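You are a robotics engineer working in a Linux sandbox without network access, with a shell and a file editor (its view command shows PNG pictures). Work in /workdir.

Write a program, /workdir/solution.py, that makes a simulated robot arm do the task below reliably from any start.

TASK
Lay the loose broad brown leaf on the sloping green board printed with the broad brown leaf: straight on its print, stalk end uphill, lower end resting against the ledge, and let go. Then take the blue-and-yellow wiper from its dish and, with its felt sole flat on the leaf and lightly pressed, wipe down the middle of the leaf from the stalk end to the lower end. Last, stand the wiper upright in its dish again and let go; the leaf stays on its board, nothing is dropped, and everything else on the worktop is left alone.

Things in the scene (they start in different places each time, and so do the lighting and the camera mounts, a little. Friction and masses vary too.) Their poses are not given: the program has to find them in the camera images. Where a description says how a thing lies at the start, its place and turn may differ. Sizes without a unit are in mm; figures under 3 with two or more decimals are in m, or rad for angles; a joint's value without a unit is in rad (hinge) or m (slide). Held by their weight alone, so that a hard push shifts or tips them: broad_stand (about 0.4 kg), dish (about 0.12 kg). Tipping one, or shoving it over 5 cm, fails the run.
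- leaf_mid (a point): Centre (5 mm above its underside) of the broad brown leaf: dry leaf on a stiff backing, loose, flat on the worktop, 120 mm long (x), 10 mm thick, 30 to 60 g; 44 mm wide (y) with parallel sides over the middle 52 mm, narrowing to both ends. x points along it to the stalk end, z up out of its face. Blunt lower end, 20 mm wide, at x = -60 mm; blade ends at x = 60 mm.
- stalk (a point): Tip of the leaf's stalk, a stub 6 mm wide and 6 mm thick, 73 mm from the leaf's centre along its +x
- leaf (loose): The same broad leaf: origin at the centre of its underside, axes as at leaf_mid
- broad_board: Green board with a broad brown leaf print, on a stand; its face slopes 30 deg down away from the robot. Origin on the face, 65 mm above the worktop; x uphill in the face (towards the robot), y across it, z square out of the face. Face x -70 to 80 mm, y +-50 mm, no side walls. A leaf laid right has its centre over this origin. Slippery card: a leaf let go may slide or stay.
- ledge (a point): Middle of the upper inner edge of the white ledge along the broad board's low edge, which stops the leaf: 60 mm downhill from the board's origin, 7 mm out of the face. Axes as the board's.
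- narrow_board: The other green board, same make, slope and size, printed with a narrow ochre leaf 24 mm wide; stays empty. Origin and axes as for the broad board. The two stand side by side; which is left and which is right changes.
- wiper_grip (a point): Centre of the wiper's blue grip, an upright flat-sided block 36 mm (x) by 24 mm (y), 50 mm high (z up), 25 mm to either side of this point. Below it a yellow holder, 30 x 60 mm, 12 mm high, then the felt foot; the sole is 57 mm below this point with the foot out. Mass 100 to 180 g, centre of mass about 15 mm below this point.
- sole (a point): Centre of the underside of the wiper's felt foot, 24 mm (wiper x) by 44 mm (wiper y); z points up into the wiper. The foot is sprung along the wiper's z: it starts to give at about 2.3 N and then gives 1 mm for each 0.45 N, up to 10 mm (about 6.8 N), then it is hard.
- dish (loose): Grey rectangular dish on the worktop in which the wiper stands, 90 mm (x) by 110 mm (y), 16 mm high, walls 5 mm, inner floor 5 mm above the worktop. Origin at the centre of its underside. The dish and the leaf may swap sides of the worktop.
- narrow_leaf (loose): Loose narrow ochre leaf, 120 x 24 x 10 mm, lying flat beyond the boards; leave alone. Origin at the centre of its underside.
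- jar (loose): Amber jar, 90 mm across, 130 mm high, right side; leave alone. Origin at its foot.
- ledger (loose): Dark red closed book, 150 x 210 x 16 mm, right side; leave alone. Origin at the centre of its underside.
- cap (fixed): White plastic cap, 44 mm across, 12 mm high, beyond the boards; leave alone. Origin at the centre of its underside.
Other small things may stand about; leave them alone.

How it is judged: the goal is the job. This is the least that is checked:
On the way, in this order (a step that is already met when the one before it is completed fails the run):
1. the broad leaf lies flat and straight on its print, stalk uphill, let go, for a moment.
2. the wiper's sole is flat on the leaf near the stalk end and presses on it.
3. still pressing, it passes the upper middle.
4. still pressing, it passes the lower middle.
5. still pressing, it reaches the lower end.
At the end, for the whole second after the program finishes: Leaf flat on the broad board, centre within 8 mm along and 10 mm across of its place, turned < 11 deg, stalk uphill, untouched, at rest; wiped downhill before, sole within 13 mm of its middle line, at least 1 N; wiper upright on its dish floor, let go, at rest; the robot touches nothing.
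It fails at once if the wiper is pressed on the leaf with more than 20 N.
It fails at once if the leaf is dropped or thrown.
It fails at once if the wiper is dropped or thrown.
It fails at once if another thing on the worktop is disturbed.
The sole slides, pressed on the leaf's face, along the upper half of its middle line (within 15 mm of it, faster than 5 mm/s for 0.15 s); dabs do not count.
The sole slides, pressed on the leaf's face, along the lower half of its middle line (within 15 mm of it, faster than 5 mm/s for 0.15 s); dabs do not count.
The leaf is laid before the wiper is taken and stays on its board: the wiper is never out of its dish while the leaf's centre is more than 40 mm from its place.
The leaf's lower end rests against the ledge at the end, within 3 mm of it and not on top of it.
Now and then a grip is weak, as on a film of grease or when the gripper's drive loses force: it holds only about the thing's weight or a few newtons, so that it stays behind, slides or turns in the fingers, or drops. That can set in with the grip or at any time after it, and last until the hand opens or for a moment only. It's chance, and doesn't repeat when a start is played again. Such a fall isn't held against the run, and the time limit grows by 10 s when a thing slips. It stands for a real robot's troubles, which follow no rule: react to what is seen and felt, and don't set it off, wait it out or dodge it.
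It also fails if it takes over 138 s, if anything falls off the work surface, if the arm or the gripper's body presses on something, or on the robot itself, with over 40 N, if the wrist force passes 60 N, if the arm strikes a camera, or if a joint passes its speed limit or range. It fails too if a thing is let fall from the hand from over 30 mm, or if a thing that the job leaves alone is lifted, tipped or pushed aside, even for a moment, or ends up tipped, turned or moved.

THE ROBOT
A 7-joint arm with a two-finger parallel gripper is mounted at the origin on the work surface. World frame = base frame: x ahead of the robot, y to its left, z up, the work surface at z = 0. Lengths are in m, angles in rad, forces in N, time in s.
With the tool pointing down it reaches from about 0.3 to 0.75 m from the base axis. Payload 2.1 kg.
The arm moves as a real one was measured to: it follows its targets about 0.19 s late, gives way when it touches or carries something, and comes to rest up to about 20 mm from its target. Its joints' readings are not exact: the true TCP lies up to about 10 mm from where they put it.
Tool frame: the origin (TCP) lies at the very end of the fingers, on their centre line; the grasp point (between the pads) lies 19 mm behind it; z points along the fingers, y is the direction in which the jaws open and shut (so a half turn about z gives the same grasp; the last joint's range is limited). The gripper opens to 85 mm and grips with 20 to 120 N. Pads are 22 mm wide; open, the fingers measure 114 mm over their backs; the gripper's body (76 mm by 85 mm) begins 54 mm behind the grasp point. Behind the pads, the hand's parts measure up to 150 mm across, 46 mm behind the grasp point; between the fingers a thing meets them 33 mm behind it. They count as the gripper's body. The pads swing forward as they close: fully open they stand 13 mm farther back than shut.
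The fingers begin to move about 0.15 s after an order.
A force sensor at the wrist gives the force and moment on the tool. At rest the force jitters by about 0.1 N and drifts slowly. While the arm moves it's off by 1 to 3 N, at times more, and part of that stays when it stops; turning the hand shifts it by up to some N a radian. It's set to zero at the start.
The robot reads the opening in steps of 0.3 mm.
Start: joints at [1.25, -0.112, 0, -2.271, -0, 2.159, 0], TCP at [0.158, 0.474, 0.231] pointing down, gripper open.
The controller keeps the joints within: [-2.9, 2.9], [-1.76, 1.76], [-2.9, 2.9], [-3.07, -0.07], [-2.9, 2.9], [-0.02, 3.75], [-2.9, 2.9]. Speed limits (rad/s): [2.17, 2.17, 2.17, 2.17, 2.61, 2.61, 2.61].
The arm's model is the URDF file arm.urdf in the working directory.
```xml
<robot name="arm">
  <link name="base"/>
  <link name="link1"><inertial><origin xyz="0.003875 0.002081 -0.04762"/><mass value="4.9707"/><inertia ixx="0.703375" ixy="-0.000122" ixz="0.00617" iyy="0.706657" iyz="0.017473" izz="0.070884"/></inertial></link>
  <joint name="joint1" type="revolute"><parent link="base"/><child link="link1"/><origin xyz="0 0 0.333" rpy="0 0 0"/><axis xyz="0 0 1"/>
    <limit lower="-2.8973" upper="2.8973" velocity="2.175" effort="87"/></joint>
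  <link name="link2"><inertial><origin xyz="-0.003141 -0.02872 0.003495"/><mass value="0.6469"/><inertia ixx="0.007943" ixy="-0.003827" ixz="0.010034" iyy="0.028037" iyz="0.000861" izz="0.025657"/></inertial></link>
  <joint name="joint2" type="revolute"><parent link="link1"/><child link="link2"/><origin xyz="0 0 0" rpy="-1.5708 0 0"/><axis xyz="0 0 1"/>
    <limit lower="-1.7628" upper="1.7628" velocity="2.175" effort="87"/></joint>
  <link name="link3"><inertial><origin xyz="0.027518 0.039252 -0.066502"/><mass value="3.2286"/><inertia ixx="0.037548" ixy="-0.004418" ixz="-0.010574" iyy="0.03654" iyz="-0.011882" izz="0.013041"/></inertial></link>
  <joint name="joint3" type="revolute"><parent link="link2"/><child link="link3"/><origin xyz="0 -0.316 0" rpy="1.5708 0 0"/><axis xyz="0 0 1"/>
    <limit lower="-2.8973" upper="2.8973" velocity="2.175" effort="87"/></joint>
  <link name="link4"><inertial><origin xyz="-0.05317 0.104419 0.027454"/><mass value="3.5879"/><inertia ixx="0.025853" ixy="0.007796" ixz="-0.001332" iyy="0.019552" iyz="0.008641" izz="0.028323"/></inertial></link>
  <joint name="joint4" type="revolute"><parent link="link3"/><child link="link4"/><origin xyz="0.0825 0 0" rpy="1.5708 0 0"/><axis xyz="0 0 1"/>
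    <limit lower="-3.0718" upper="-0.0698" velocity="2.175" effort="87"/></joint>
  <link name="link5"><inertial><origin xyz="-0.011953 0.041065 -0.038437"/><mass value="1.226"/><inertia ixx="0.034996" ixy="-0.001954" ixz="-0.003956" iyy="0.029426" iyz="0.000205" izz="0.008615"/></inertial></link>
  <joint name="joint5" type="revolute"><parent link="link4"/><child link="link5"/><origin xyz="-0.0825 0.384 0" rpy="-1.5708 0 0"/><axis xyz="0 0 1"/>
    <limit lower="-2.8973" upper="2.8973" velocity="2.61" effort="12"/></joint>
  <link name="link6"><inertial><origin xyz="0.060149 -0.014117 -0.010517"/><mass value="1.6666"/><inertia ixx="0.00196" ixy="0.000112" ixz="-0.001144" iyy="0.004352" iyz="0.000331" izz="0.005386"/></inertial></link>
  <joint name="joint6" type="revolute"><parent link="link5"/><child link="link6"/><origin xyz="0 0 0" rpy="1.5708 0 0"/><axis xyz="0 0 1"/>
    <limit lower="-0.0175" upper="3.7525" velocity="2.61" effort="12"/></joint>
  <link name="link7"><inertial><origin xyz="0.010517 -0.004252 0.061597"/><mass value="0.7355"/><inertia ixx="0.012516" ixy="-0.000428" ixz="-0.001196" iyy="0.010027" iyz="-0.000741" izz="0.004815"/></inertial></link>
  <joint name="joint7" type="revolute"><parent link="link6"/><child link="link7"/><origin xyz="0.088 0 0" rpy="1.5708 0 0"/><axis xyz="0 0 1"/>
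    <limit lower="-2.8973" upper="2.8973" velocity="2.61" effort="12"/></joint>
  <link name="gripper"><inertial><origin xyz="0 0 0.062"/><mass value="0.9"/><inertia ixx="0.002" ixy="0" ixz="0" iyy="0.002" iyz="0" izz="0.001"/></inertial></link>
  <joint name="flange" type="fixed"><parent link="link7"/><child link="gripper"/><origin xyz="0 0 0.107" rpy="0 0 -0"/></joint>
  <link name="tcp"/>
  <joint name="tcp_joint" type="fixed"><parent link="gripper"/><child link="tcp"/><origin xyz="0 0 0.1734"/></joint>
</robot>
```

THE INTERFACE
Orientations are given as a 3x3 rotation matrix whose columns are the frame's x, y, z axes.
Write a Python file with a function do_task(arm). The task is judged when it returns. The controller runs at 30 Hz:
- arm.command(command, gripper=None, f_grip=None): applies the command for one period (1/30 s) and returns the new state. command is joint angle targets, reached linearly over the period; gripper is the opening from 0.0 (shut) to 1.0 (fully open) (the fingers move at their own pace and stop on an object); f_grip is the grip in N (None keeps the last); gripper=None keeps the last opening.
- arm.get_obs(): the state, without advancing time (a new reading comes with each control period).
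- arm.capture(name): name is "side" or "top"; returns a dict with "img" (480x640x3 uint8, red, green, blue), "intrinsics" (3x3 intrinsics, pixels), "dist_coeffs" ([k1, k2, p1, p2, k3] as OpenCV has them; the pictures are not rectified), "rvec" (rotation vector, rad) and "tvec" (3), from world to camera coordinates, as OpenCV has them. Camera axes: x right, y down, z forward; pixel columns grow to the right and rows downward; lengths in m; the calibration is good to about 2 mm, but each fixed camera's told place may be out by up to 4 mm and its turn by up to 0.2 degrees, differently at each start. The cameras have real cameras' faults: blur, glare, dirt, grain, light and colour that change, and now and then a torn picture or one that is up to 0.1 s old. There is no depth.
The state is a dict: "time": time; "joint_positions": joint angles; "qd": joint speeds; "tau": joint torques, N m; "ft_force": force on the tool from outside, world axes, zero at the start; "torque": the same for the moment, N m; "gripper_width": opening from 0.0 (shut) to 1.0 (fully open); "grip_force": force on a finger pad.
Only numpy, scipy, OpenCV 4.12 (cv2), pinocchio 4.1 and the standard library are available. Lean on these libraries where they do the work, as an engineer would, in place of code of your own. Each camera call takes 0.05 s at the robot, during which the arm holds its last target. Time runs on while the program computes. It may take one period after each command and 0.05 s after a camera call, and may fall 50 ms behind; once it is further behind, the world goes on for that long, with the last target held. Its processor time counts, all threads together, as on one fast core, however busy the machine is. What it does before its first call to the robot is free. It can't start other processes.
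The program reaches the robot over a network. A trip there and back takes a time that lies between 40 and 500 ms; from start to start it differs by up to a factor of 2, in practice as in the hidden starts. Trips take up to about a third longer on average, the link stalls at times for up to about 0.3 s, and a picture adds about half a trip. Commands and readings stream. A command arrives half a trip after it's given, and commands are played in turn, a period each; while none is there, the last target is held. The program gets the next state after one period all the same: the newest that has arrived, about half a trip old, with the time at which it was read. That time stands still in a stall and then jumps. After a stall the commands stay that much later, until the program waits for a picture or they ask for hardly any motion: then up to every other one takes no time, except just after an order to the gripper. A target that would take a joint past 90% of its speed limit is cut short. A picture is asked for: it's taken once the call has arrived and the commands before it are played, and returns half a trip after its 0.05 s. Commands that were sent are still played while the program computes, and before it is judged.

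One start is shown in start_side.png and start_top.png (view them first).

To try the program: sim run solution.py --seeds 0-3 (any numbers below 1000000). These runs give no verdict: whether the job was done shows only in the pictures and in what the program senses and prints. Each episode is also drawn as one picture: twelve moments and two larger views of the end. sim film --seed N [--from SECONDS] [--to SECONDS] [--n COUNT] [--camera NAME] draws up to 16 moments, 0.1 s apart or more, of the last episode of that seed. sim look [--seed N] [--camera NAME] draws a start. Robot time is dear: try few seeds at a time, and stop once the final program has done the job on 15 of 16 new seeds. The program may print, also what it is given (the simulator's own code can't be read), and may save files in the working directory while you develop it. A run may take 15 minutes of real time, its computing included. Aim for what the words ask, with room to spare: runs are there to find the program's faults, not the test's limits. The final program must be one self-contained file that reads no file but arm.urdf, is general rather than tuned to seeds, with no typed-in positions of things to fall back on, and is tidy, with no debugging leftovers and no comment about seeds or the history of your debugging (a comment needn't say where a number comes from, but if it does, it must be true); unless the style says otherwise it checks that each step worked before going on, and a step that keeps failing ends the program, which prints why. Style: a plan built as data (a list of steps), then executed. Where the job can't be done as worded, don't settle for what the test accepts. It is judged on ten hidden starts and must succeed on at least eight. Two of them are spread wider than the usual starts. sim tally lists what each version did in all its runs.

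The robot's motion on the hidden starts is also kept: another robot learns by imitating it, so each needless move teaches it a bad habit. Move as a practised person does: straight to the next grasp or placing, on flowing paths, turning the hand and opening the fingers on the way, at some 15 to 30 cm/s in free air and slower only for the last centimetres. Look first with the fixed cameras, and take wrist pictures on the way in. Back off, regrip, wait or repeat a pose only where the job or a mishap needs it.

View /workdir/start_side.png

View /workdir/start_top.png

```bash
cd /workdir; ls -la; sim --help; nproc; python3 -V; cat arm.urdf | head -5
```

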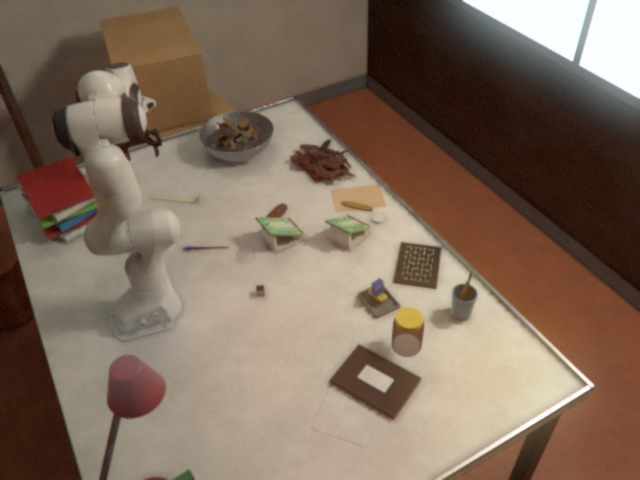

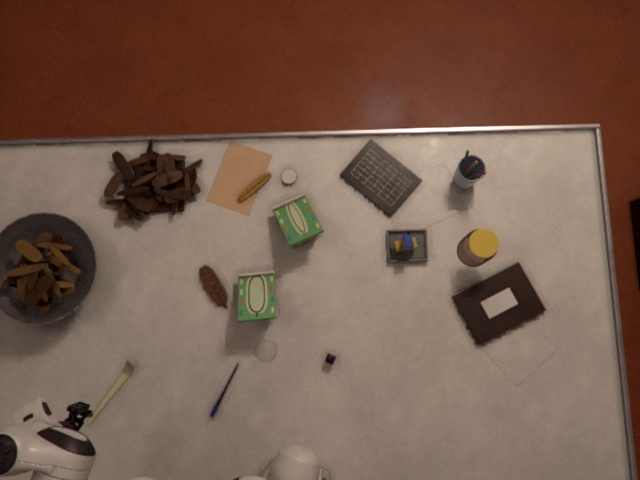

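```text
total 800
drwxr-xr-x  3 agent agent   4096 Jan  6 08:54 .
drwxr-xr-x 23 root  root    4096 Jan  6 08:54 ..
-rw-r--r--  1 agent agent   3563 Jan  1  1970 arm.urdf
drwxr-xr-x  2 agent agent   4096 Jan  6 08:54 pics
-rw-r--r--  1 agent agent 384365 Jan  1  1970 start_side.png
-rw-r--r--  1 agent agent 414490 Jan  1  1970 start_top.png
usage: sim [-h] {run,look,film,tally} ...

positional arguments:
  {run,look,film,tally}

options:
  -h, --help            show this help message and exit
4
Python 3.13.15
<robot name="arm">
  <link name="base"/>
  <link name="link1"><inertial><origin xyz="0.003875 0.002081 -0.04762"/><mass value="4.9707"/><inertia ixx="0.703375" ixy="-0.000122" ixz="0.00617" iyy="0.706657" iyz="0.017473" izz="0.070884"/></inertial></link>
  <joint name="joint1" type="revolute"><parent link="base"/><child link="link1"/><origin xyz="0 0 0.333" rpy="0 0 0"/><axis xyz="0 0 1"/>
    <limit lower="-2.8973" upper="2.8973" velocity="2.175" effort="87"/></joint>
```

```bash
cd /workdir; sim run --help; sim look --help; sim film --help; sim tally; ls pics; python3 -c "
import cv2
for n,b in (('top',(180,140,450,340)),('side',(230,170,430,330))):
    im=cv2.imread(f'start_{n}.png')[b[1]:b[3],b[0]:b[2]]
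    cv2.imwrite(f'/tmp/z_{n}.png',cv2.resize(im,None,fx=5,fy=5,interpolation=cv2.INTER_CUBIC))
"; python3 -c "import matplotlib"; pip list 2>/dev/null
```

View /tmp/z_top.png

View /tmp/z_side.png

```text
usage: sim run [-h] [--seeds SEEDS] [--film] program

positional arguments:
  program

options:
  -h, --help     show this help message and exit
  --seeds SEEDS
  --film
usage: sim look [-h] [--seed SEED] [--camera CAMERA]

options:
  -h, --help       show this help message and exit
  --seed SEED
  --camera CAMERA
usage: sim film [-h] [--seed SEED] [--from START] [--to STOP] [--n N]
                [--camera CAMERA]

options:
  -h, --help       show this help message and exit
  --seed SEED
  --from START
  --to STOP
  --n N
  --camera CAMERA
no runs yet
Traceback (most recent call last):
  File "<string>", line 1, in <module>
    import matplotlib
ModuleNotFoundError: No module named 'matplotlib'
```

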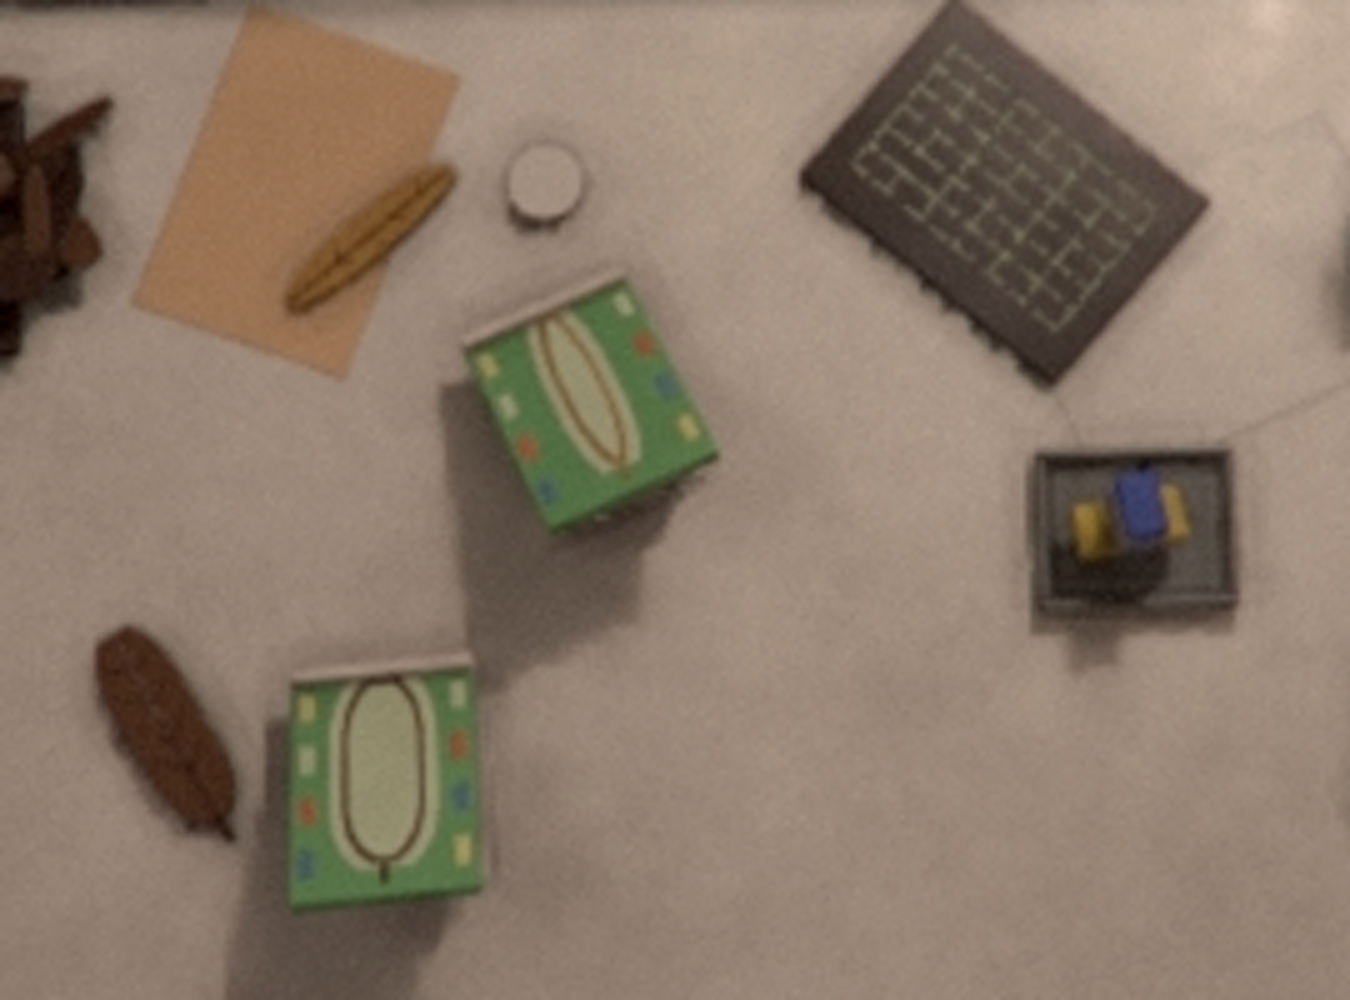

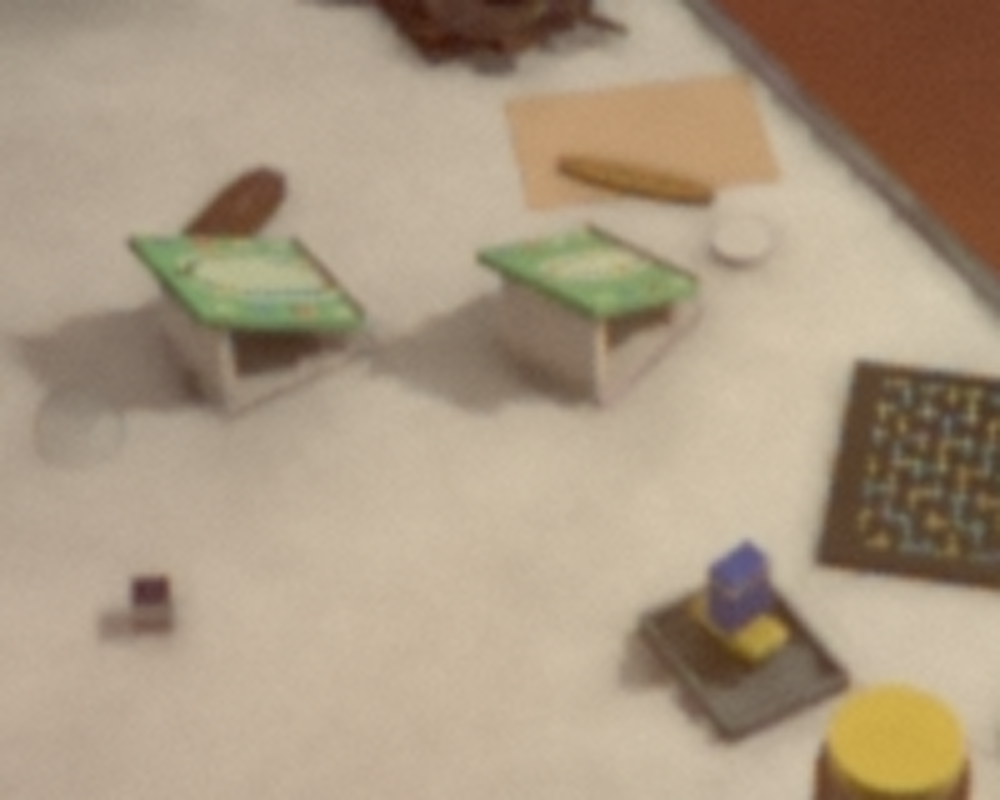

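```bash
cd /workdir; time sim look --seed 1; sim look --seed 2 --camera top; ls -la pics
```

```text
picture: /workdir/pics/look_1.png
picture: /workdir/pics/look_2.png
total 816
drwxr-xr-x 2 agent agent   4096 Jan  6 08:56 .
drwxr-xr-x 3 agent agent   4096 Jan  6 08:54 ..
-rw-r--r-- 1 agent agent 367120 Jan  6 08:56 look_1.png
-rw-r--r-- 1 agent agent 458026 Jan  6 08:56 look_2.png

real	0m3.218s
user	0m0.035s
sys	0m0.003s
```

View /workdir/pics/look_1.png

View /workdir/pics/look_2.png

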